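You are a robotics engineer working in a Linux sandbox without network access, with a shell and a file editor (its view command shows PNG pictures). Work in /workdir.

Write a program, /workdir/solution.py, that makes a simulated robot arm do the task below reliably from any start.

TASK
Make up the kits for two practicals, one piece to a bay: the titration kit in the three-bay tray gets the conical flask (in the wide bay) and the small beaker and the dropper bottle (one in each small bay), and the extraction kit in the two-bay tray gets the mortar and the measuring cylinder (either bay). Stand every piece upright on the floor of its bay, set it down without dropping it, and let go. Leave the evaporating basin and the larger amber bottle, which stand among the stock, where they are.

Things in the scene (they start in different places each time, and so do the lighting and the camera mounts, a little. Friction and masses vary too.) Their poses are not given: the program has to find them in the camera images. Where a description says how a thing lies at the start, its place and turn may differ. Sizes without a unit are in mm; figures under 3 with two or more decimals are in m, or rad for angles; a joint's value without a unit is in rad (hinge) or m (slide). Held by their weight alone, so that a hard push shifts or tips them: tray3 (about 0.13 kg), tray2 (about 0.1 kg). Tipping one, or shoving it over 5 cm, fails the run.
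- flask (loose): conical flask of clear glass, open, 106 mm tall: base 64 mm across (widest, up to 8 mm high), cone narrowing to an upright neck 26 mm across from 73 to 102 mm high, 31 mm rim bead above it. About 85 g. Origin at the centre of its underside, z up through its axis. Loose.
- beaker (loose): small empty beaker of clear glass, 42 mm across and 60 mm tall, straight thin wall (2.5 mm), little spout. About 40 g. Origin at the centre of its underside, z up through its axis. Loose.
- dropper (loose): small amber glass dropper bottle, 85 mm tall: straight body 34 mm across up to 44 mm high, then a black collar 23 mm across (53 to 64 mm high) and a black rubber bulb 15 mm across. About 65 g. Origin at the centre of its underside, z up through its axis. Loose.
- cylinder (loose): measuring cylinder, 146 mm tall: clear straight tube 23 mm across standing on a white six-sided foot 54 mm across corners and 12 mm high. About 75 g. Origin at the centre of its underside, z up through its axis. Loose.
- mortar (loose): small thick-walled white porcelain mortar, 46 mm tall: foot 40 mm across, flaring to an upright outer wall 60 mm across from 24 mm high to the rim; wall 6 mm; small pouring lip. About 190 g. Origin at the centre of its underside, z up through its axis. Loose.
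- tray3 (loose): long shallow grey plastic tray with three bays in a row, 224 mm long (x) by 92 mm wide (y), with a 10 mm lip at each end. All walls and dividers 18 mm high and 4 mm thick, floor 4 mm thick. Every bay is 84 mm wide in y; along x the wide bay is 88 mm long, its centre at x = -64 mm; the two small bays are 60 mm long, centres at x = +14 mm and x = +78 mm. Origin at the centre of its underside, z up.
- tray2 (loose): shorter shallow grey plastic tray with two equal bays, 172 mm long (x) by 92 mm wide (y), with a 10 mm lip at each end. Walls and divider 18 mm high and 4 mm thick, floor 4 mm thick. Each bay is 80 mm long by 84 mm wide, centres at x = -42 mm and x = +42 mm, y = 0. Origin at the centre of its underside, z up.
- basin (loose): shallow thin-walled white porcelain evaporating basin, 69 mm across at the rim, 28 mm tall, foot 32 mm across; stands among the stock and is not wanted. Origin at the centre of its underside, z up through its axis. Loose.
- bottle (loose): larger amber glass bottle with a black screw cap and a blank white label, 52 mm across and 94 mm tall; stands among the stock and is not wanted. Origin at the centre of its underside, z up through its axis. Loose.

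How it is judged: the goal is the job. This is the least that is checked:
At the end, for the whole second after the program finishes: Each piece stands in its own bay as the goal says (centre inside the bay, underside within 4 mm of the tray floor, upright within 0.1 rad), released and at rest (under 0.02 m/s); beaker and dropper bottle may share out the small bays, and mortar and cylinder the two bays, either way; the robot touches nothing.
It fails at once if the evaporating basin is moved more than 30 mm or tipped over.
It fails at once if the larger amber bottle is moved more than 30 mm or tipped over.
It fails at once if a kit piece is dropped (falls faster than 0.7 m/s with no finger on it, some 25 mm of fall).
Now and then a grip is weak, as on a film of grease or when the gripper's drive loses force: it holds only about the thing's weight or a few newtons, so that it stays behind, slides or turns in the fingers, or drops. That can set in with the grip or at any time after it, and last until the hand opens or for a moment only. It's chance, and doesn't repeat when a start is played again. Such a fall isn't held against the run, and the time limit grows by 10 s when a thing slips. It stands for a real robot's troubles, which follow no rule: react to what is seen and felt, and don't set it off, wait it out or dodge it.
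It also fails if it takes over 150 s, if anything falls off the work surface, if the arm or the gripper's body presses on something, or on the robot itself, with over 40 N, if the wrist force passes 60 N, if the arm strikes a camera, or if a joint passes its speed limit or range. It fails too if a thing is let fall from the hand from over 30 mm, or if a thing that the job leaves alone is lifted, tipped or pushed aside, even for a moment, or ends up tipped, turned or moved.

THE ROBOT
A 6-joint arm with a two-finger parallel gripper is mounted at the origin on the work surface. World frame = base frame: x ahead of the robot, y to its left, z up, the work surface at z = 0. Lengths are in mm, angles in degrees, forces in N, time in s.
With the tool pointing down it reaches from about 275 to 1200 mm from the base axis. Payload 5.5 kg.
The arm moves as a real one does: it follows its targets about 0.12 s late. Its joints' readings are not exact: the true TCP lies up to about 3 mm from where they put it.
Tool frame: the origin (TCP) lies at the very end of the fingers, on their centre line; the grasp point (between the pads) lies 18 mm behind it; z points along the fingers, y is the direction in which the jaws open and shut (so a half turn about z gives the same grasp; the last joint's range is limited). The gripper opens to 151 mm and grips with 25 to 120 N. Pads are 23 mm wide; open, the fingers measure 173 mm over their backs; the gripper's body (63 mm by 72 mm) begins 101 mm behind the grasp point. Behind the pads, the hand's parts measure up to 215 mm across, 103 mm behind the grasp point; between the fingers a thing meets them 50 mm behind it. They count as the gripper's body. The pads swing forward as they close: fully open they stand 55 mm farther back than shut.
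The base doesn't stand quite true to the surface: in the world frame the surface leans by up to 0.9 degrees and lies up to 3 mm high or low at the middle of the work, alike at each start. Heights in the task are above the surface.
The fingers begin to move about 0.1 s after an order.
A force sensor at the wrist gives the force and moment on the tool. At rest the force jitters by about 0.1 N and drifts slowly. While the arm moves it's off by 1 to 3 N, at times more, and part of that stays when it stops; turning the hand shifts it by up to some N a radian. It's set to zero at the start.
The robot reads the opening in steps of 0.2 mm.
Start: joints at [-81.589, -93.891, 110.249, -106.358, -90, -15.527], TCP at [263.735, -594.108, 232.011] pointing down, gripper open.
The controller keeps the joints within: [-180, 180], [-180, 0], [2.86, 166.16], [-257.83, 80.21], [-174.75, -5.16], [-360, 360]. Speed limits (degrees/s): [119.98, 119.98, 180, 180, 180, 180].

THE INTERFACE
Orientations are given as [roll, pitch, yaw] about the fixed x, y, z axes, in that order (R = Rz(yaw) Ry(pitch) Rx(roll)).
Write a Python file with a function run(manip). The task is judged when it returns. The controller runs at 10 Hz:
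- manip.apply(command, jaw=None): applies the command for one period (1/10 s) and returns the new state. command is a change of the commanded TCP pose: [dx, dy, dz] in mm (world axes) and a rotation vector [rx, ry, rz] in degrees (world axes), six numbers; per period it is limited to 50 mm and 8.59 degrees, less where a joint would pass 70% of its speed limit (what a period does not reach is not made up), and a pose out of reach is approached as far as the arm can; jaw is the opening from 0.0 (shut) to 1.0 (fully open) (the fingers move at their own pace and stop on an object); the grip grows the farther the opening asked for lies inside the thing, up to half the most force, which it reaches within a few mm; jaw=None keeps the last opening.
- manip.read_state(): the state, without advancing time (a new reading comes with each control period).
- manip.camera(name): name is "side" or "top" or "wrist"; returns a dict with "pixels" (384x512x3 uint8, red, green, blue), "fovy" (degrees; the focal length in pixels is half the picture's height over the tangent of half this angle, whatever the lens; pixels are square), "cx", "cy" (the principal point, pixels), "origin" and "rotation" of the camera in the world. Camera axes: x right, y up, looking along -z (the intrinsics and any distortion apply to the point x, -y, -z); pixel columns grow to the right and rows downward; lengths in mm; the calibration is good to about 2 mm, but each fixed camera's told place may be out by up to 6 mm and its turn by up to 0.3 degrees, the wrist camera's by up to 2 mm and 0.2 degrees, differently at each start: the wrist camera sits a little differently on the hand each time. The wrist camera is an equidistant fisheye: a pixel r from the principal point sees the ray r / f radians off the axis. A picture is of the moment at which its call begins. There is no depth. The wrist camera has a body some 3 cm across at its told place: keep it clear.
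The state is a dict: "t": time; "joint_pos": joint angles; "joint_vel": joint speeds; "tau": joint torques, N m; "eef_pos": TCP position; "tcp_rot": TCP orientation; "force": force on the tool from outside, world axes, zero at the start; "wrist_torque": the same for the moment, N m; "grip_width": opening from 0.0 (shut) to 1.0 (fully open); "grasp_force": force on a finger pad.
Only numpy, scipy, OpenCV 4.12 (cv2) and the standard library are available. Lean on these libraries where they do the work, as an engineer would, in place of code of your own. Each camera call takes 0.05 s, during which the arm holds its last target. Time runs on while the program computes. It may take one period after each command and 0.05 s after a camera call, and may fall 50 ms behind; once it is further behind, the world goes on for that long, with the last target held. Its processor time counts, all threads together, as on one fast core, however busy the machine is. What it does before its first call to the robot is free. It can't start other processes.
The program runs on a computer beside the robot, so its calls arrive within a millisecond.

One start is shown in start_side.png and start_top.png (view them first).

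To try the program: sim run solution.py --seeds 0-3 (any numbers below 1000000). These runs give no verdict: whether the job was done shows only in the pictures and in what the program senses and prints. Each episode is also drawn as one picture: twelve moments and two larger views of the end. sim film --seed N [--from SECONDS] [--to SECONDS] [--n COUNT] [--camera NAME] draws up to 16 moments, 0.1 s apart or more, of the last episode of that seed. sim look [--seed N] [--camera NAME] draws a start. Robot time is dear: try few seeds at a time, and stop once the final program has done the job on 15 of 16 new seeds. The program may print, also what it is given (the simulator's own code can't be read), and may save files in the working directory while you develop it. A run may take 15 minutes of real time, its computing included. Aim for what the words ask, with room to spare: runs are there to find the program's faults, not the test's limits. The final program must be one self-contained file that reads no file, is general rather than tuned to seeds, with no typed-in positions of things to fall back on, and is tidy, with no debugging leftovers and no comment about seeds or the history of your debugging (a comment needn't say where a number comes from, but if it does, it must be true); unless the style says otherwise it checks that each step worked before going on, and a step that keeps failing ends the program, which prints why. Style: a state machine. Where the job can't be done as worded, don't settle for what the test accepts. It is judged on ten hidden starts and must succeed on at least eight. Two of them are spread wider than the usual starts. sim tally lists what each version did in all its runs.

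```bash
cd /workdir; ls -la; sim --help; nproc; python3 -V
```

View /workdir/start_side.png

View /workdir/start_top.png

```text
total 484
drwxr-xr-x  3 agent agent   4096 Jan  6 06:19 .
drwxr-xr-x 23 root  root    4096 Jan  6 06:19 ..
drwxr-xr-x  2 agent agent   4096 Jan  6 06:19 pics
-rw-r--r--  1 agent agent 241420 Jan  1  1970 start_side.png
-rw-r--r--  1 agent agent 240234 Jan  1  1970 start_top.png
usage: sim [-h] {run,look,film,tally} ...

positional arguments:
  {run,look,film,tally}

options:
  -h, --help            show this help message and exit
4
Python 3.13.15
```

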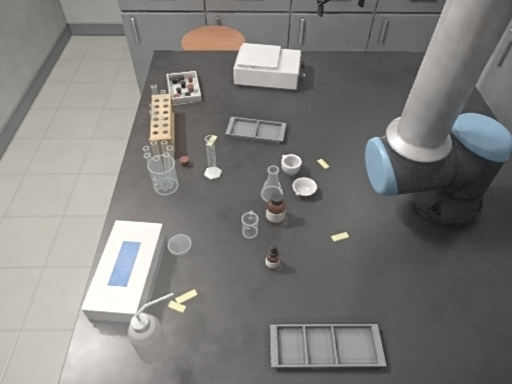

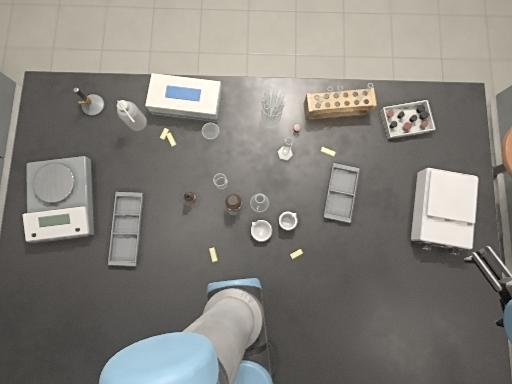

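```bash
cd /workdir; sim run -h; sim look -h; sim film -h; sim tally; for s in 0 1 2 3; do sim look --seed $s; done; ls pics; python3 -c "import numpy,scipy,cv2;print(numpy.__version__,scipy.__version__,cv2.__version__)"; pip list 2>/dev/null
```

```text
usage: sim run [-h] [--seeds SEEDS] [--film] program

positional arguments:
  program

options:
  -h, --help     show this help message and exit
  --seeds SEEDS
  --film
usage: sim look [-h] [--seed SEED] [--camera CAMERA]

options:
  -h, --help       show this help message and exit
  --seed SEED
  --camera CAMERA
usage: sim film [-h] [--seed SEED] [--from START] [--to STOP] [--n N]
                [--camera CAMERA]

options:
  -h, --help       show this help message and exit
  --seed SEED
  --from START
  --to STOP
  --n N
  --camera CAMERA
no runs yet
picture: /workdir/pics/look_1.png
picture: /workdir/pics/look_2.png
picture: /workdir/pics/look_3.png
picture: /workdir/pics/look_4.png
look_1.png
look_2.png
look_3.png
look_4.png
2.3.5 1.16.1 4.12.0
```

View /workdir/pics/look_1.png

View /workdir/pics/look_2.png

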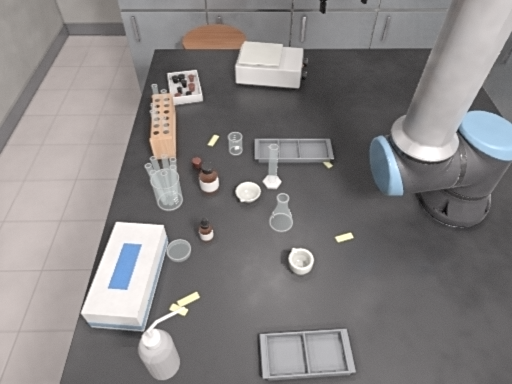

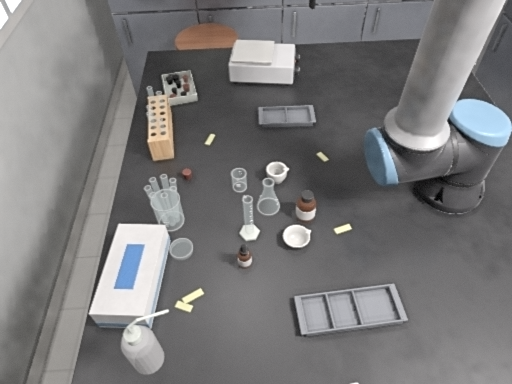

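```bash
cd /workdir; mkdir -p dev data; cat > dev/survey0.py <<'E'
import numpy as np, pickle, time
from scipy.spatial.transform import Rotation as Ro
def run(m):
    s=m.read_state(); print(s)
    out=[]
    for n in ('side','top','wrist'):
        c=m.camera(n); print(n,{k:v for k,v in c.items() if k!='pixels'}); out.append((n,c,m.read_state()))
    p=np.array(s['eef_pos'],float)
    def go(t):
        nonlocal p
        t=np.array(t,float)
        n=int(np.ceil(np.linalg.norm(t-p)/25)); d=(t-p)/n
        for i in range(n): s=m.apply([*d,0,0,0])
        p=t
        for i in range(5): s=m.apply([0]*6)
        print(t,s['eef_pos'],s['tcp_rot'],s['joint_pos'],s['force'])
        c=m.camera('wrist'); out.append(('wrist',c,m.read_state()))
    go([400,-450,300]);go([550,-250,260]);go([550,0,260]);go([550,250,260])
    for j in (0.7,0.5,0.3,0.0):
        for i in range(10):
            s=m.apply([0]*6,j); print(j,s['t'],s['grip_width'],s['grasp_force'])
        out.append(('wrist',m.camera('wrist'),s)); out.append(('side',m.camera('side'),s))
    pickle.dump(out,open('data/s0.pkl','wb'))
E
sim run dev/survey0.py --seeds 0; ls data pics
```

```text
seed 0: ran (12.05 s)
  peaks (forces smoothed over 0.04 s; joint_speed as a share of its limit): {'wrist_N': 3.11, 'joint_speed': 0.22}
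  printed:
    {'t': 0.0, 'joint_pos': array([ -81.58934032,  -93.89066657,  110.24882812, -106.35810204,
            -90.00020757,  -15.52755318]), 'joint_vel': array([ 0.04561457, -0.02964387, -0.10655915, -0.04953174, -0.09397569,
            0.00456847]), 'tau': array([-6.09073574e-01, -4.02775344e+01, -4.71836828e+01, -4.57002749e+00,
           -5.47391674e-02,  1.96065382e-02]), 'eef_pos': array([ 263.73307674, -594.10575453,  232.00818368]), 'tcp_rot': array([ 1.79999816e+02,  1.12911346e-04, -6.60617871e+01]), 'force': array([0., 0., 0.]), 'wrist_torque': array([-3.39194408e-05, -4.77257368e-04,  2.88697945e-04]), 'grasp_force': 0.0, 'grip_width': 1.0004641909814325}
    side {'fovy': 51.06941938090995, 'cx': 259.29941654966325, 'cy': 186.60142379313487, 'origin': array([569.25731335, 718.91172729, 894.88904458]), 'rotation': array([ 4.09910184e+01, -6.15124296e-02,  1.78641170e+02])}
    top {'fovy': 58.37685118678302, 'cx': 254.72809527707258, 'cy': 189.63911964415826, 'origin': array([ 316.38114915,  -31.98462392, 1153.72275275]), 'rotation': array([ 11.79937586,   0.14642453, -90.41732034])}
    wrist {'fovy': 65.70646984690485, 'cx': 256.0977127049623, 'cy': 191.01703261002314, 'origin': array([ 293.53026768, -679.20896696,  456.14967759]), 'rotation': array([-1.95669119e+01, -5.93592527e-02, -1.55928495e+02])}
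    [ 400. -450.  300.] [ 400.00807108 -450.00011577  300.00273473] [-1.79999977e+02 -6.90210657e-04 -6.60604468e+01] [ -65.1637392  -100.17688544  108.6964864   -98.52029145  -89.99998789
        0.89670758] [-0.06992781  0.00591515 -0.005679  ]
    [ 550. -250.  260.] [ 550.00155074 -249.99753601  260.00245639] [ 1.79999654e+02  6.96330439e-05 -6.60604240e+01] [ -41.18213981  -99.22775926  112.00696301 -102.77899495  -90.00028475
       24.87828415] [ 0.12256291  0.12780192 -0.24855223]
    [550.   0. 260.] [5.50001886e+02 5.38598218e-03 2.60006694e+02] [-1.79999928e+02 -3.72226075e-04 -6.60597288e+01] [ -18.44235459 -104.92124194  116.39286974 -101.47193156  -90.00022673
       47.6173742 ] [-0.08809867 -0.04010575  0.11208342]
    [550. 250. 260.] [549.99904546 250.00068002 259.99697561] [ 1.79999271e+02 -1.06317675e-04 -6.60602608e+01] [   7.70557907  -99.22743802  112.00716289 -102.77905425  -90.000306
       73.7658399 ] [-0.11142667  0.31470404 -0.30137918]
    0.7 6.45 1.0004641909814325 0.0
    0.7 6.55 0.9337665782493368 0.0
    0.7 6.65 0.841525198938992 0.0
    0.7 6.75 0.7279973474801061 0.0
    0.7 6.85 0.6996153846153846 0.0
    0.7 6.95 0.6996153846153846 0.0
    0.7 7.05 0.6996153846153846 0.0
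    0.7 7.15 0.6996153846153846 0.0
    0.7 7.25 0.6996153846153846 0.0
    0.7 7.35 0.6996153846153846 0.0
    0.5 7.55 0.6996153846153846 0.0
    0.5 7.65 0.6045358090185676 0.0
    0.5 7.75 0.5051989389920425 0.0
    0.5 7.85 0.4995225464190982 0.0
    0.5 7.95 0.4995225464190982 0.0
    0.5 8.05 0.4995225464190982 0.0
    0.5 8.15 0.4995225464190982 0.0
    0.5 8.25 0.4995225464190982 0.0
    0.5 8.35 0.4995225464190982 0.0
    0.5 8.45 0.4995225464190982 0.0
    0.3 8.65 0.4995225464190982 0.0
    0.3 8.75 0.4058620689655173 0.0
    0.3 8.85 0.305106100795756 0.0
    0.3 8.95 0.2994297082228117 0.0
    0.3 9.05 0.2994297082228117 0.0
    0.3 9.15 0.2994297082228117 0.0
    0.3 9.25 0.2994297082228117 0.0
    0.3 9.35 0.2994297082228117 0.0
    0.3 9.45 0.2994297082228117 0.0
    0.3 9.55 0.2994297082228117 0.0
    0.0 9.75 0.2994297082228117 0.0
    0.0 9.85 0.2057692307692308 0.0
    0.0 9.95 0.0993368700265252 0.0
    0.0 10.05 0.002838196286472149 0.0
    0.0 10.15 0.0 0.0
    0.0 10.25 -0.0 0.0
    0.0 10.35 -0.0 0.0
    0.0 10.45 -0.0 0.0
    0.0 10.55 0.0 0.0
    0.0 10.65 -0.0 0.0
seed 0 drawn, picture: /workdir/pics/film_1_0.png
1 run
data:
s0.pkl

pics:
film_1_0.png
look_1.png
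look_2.png
look_3.png
look_4.png
```

```bash
cd /workdir; cat > dev/m.py <<'E'
import pickle,cv2,numpy as np
o=pickle.load(open('data/s0.pkl','rb'))
ims=[c['pixels'][...,::-1] for n,c,s in o]
cv2.imwrite('pics/a.png',np.vstack([np.hstack(ims[1:4]),np.hstack(ims[4:7]),np.hstack([ims[7],ims[11],ims[13]])]))
cv2.imwrite('pics/b.png',cv2.resize(ims[5],None,fx=3,fy=3,interpolation=cv2.INTER_CUBIC))
from scipy.spatial.transform import Rotation as Ro
for n,c,s in o:
    if n=='wrist':
        R=Ro.from_euler('xyz',s['tcp_rot'],degrees=True).as_matrix()
        print(R.T@(c['origin']-s['eef_pos']), (R.T@Ro.from_euler('xyz',c['rotation'],degrees=True).as_matrix()).round(3).tolist())
E
python3 dev/m.py
```

View /workdir/pics/a.png

View /workdir/pics/film_1_0.png

View /workdir/pics/b.png

```text
[  89.87031325    7.29291393 -224.13764348] [[0.002, 0.942, 0.335], [1.0, -0.002, -0.002], [-0.001, 0.335, -0.942]]
[  89.86928878    7.29769214 -224.14353493] [[0.002, 0.942, 0.335], [1.0, -0.002, -0.002], [-0.001, 0.335, -0.942]]
[  89.86666218    7.29725009 -224.1347736 ] [[0.002, 0.942, 0.335], [1.0, -0.002, -0.002], [-0.001, 0.335, -0.942]]
[  89.86884282    7.29703227 -224.14250626] [[0.002, 0.942, 0.335], [1.0, -0.002, -0.002], [-0.001, 0.335, -0.942]]
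[  89.86543319    7.29930157 -224.13958954] [[0.002, 0.942, 0.335], [1.0, -0.002, -0.002], [-0.001, 0.335, -0.942]]
[  89.87213953    7.29687567 -224.1389678 ] [[0.002, 0.942, 0.335], [1.0, -0.002, -0.002], [-0.001, 0.335, -0.942]]
[  89.87087652    7.30019407 -224.13908977] [[0.002, 0.942, 0.335], [1.0, -0.002, -0.002], [-0.001, 0.335, -0.942]]
[  89.86967167    7.29750065 -224.14018186] [[0.002, 0.942, 0.335], [1.0, -0.002, -0.002], [-0.001, 0.335, -0.942]]
[  89.87040582    7.29860163 -224.13946863] [[0.002, 0.942, 0.335], [1.0, -0.002, -0.002], [-0.001, 0.335, -0.942]]
```

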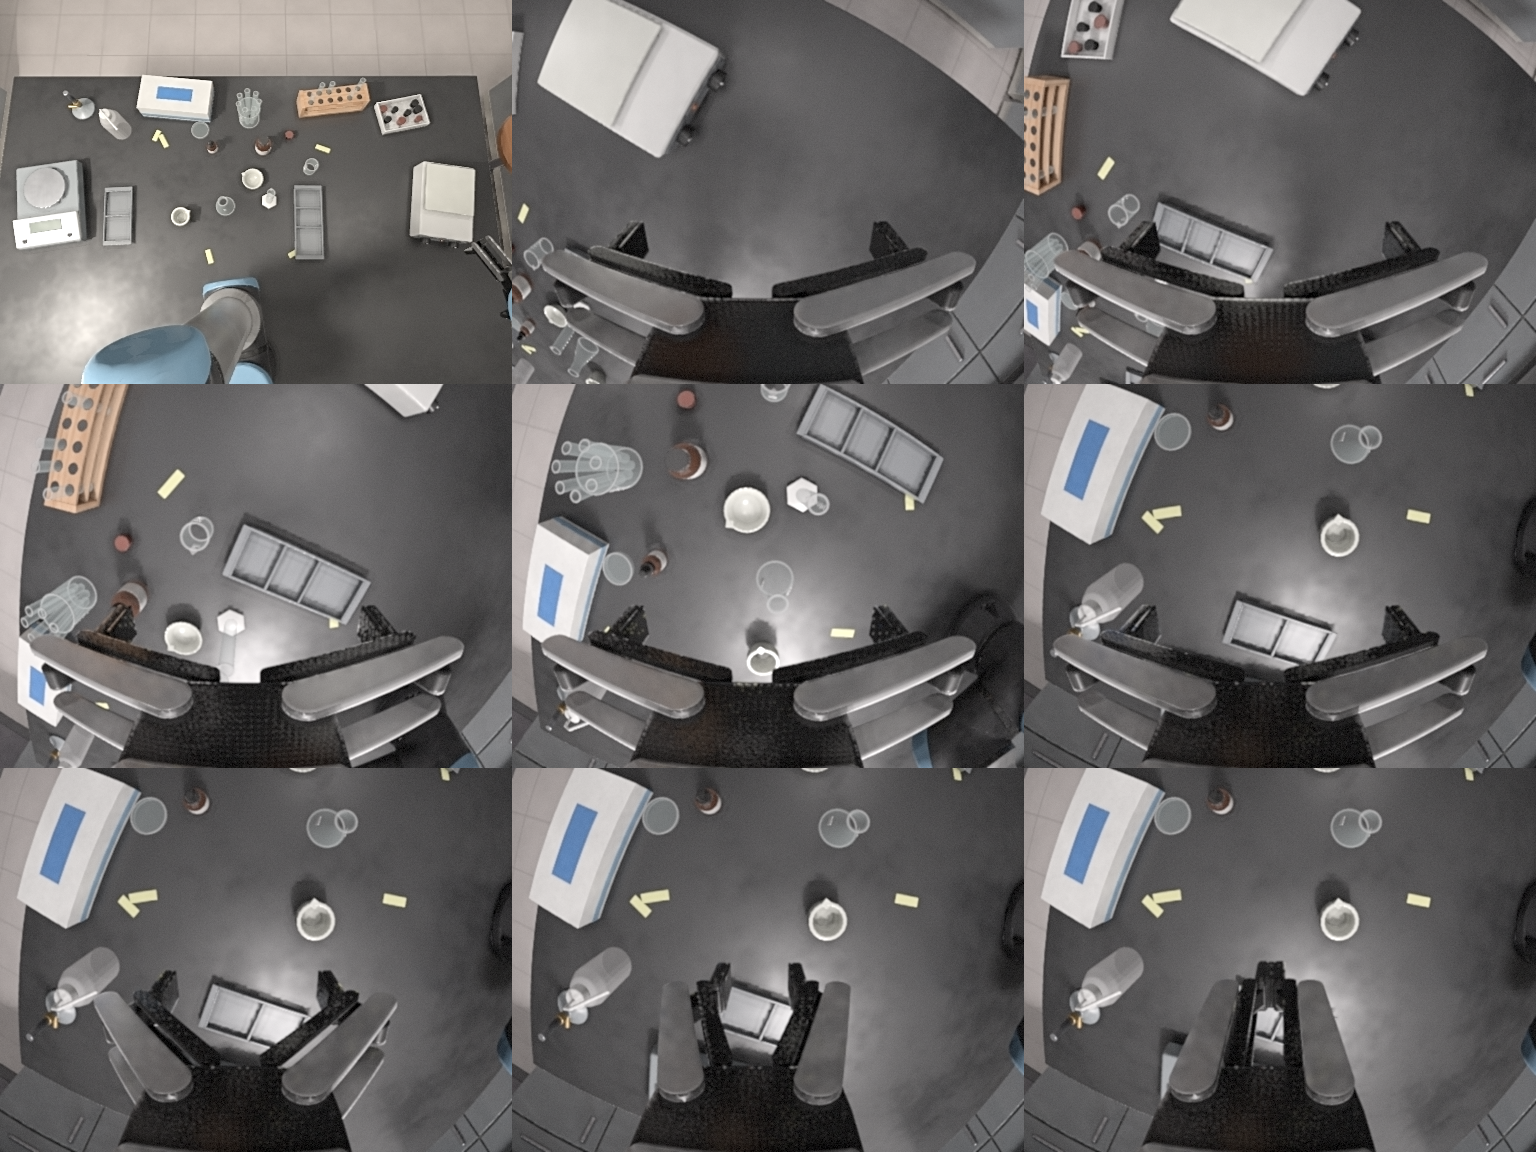

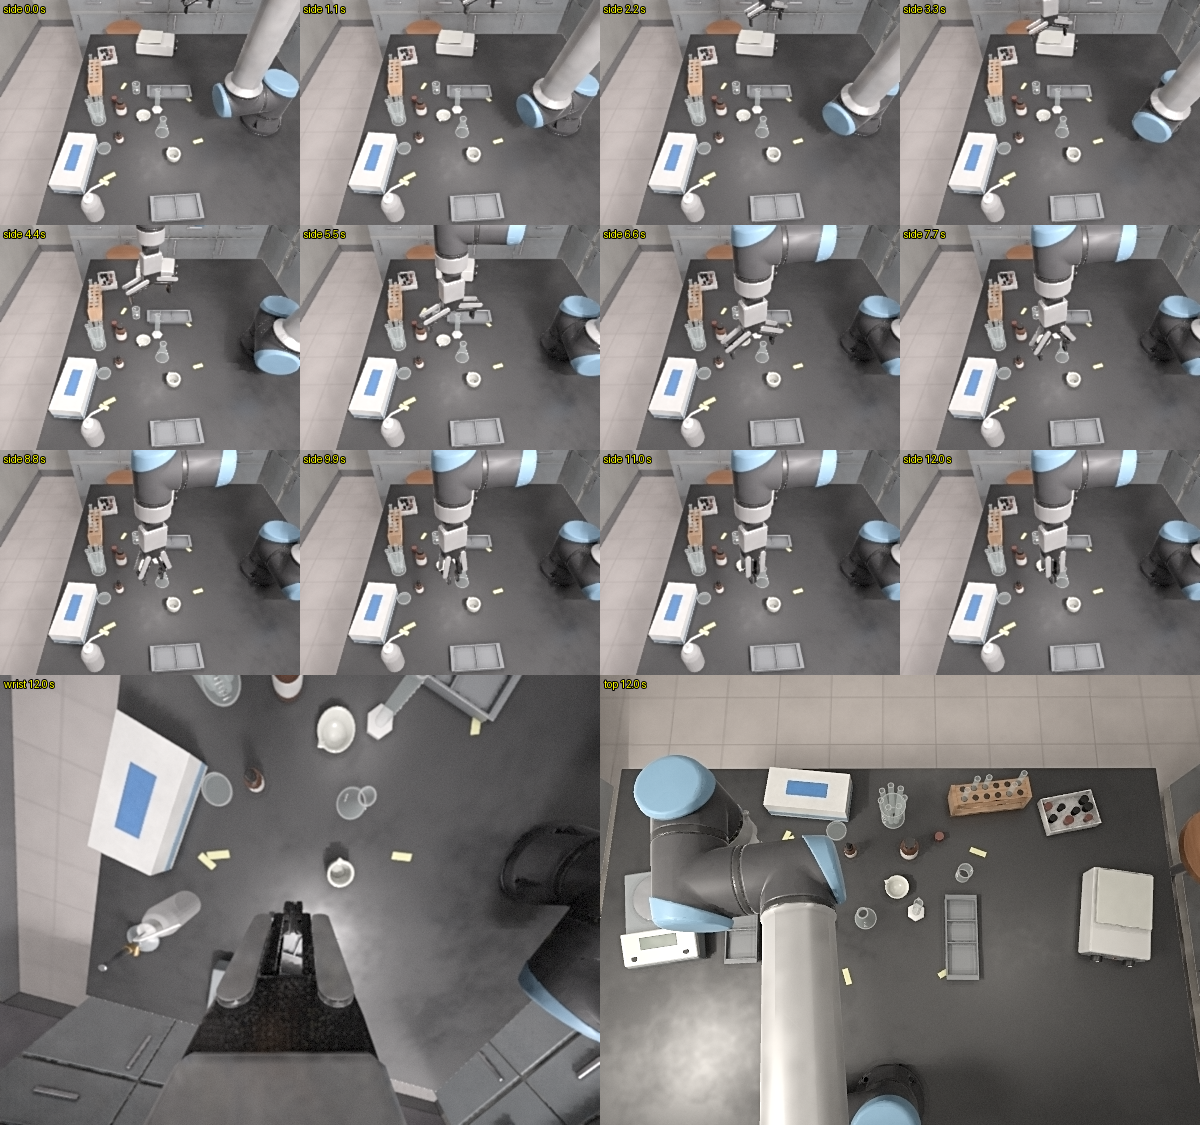

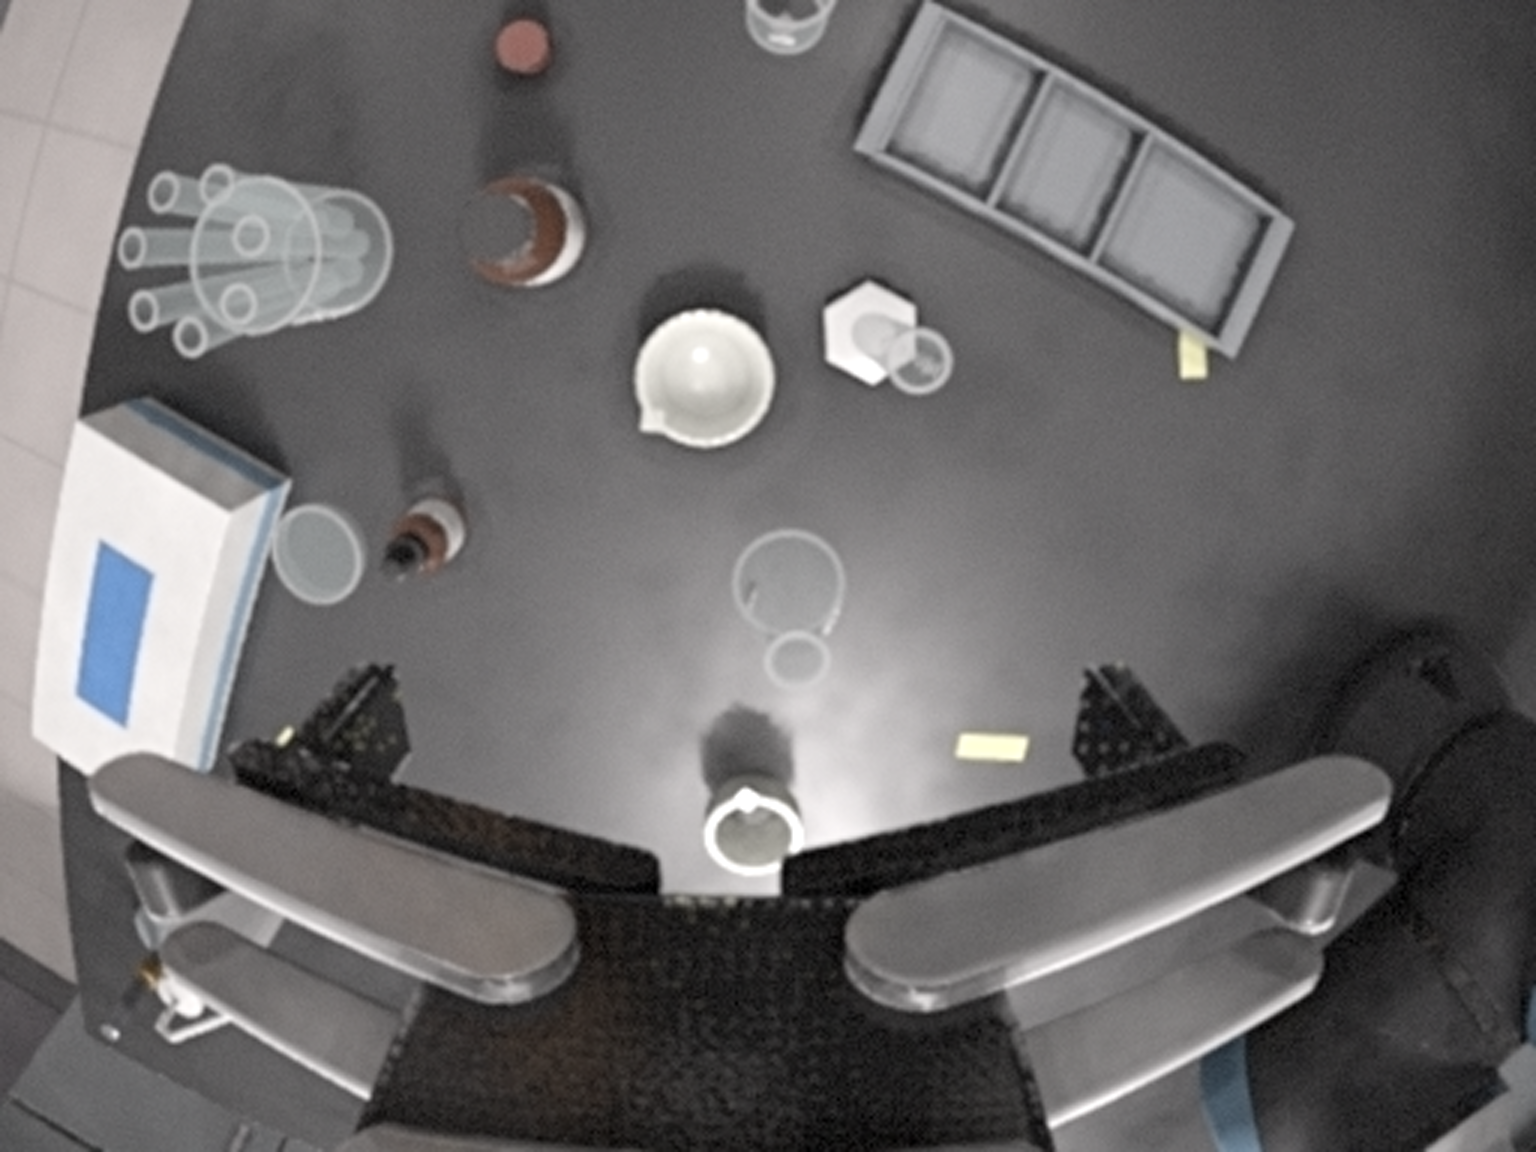

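```bash
cd /workdir; cat > dev/survey1.py <<'E'
import numpy as np, pickle, time, os, hashlib
def run(m):
    s=m.read_state()
    out=[]
    for n in ('side','top'):
        c=m.camera(n); out.append((n,c,m.read_state()))
    p=np.array(s['eef_pos'],float); yaw=s['tcp_rot'][2]
    def go(t,y):
        nonlocal p,yaw
        t=np.array(t,float)
        n=int(np.ceil(np.linalg.norm(t-p)/35)); 
        w=np.sin(np.pi*(np.arange(n+2)+.5)/(n+2))**.6; w/=w.sum()
        for a in w: s=m.apply([*((t-p)*a),0,0,(y-yaw)*a])
        p=t;yaw=y
        for i in range(3): s=m.apply([0]*6)
        c=m.camera('wrist'); out.append(('wrist',c,m.read_state()))
    go([520,-280,230],0);go([520,0,230],0);go([520,280,230],0)
    print(out[-1][2]['eef_pos'])
    pickle.dump(out,open('data/v_%.3f.pkl'%time.time(),'wb'))
E
time sim run dev/survey1.py --seeds 0-15 | grep -v drawn | tail -20; ls data
```

```text
  peaks (forces smoothed over 0.04 s; joint_speed as a share of its limit): {'wrist_N': 2.32, 'joint_speed': 0.35}
  printed:
    [519.97273102 279.98644067 229.97886834]
seed 12: ran (5.85 s)
  peaks (forces smoothed over 0.04 s; joint_speed as a share of its limit): {'wrist_N': 2.31, 'joint_speed': 0.35}
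  printed:
    [519.97621474 279.97999184 229.98458354]
seed 13: ran (5.85 s)
  peaks (forces smoothed over 0.04 s; joint_speed as a share of its limit): {'wrist_N': 2.31, 'joint_speed': 0.35}
  printed:
    [519.97764689 279.97808546 229.98646923]
seed 14: ran (5.85 s)
  peaks (forces smoothed over 0.04 s; joint_speed as a share of its limit): {'wrist_N': 2.31, 'joint_speed': 0.35}
  printed:
    [519.97592384 279.98891323 229.97886605]
seed 15: ran (5.85 s)
  peaks (forces smoothed over 0.04 s; joint_speed as a share of its limit): {'wrist_N': 2.31, 'joint_speed': 0.35}
  printed:
    [519.97964556 279.9814069  229.98381438]
16 run
s0.pkl
v_1799216527.502.pkl
v_1799216527.510.pkl
v_1799216527.540.pkl
v_1799216527.620.pkl
v_1799216535.534.pkl
v_1799216535.538.pkl
v_1799216535.593.pkl
v_1799216535.743.pkl
v_1799216543.515.pkl
v_1799216543.530.pkl
v_1799216543.557.pkl
v_1799216543.653.pkl
v_1799216551.849.pkl
v_1799216551.895.pkl
v_1799216552.025.pkl
v_1799216552.044.pkl

real	0m47.416s
user	0m0.033s
sys	0m0.004s
```

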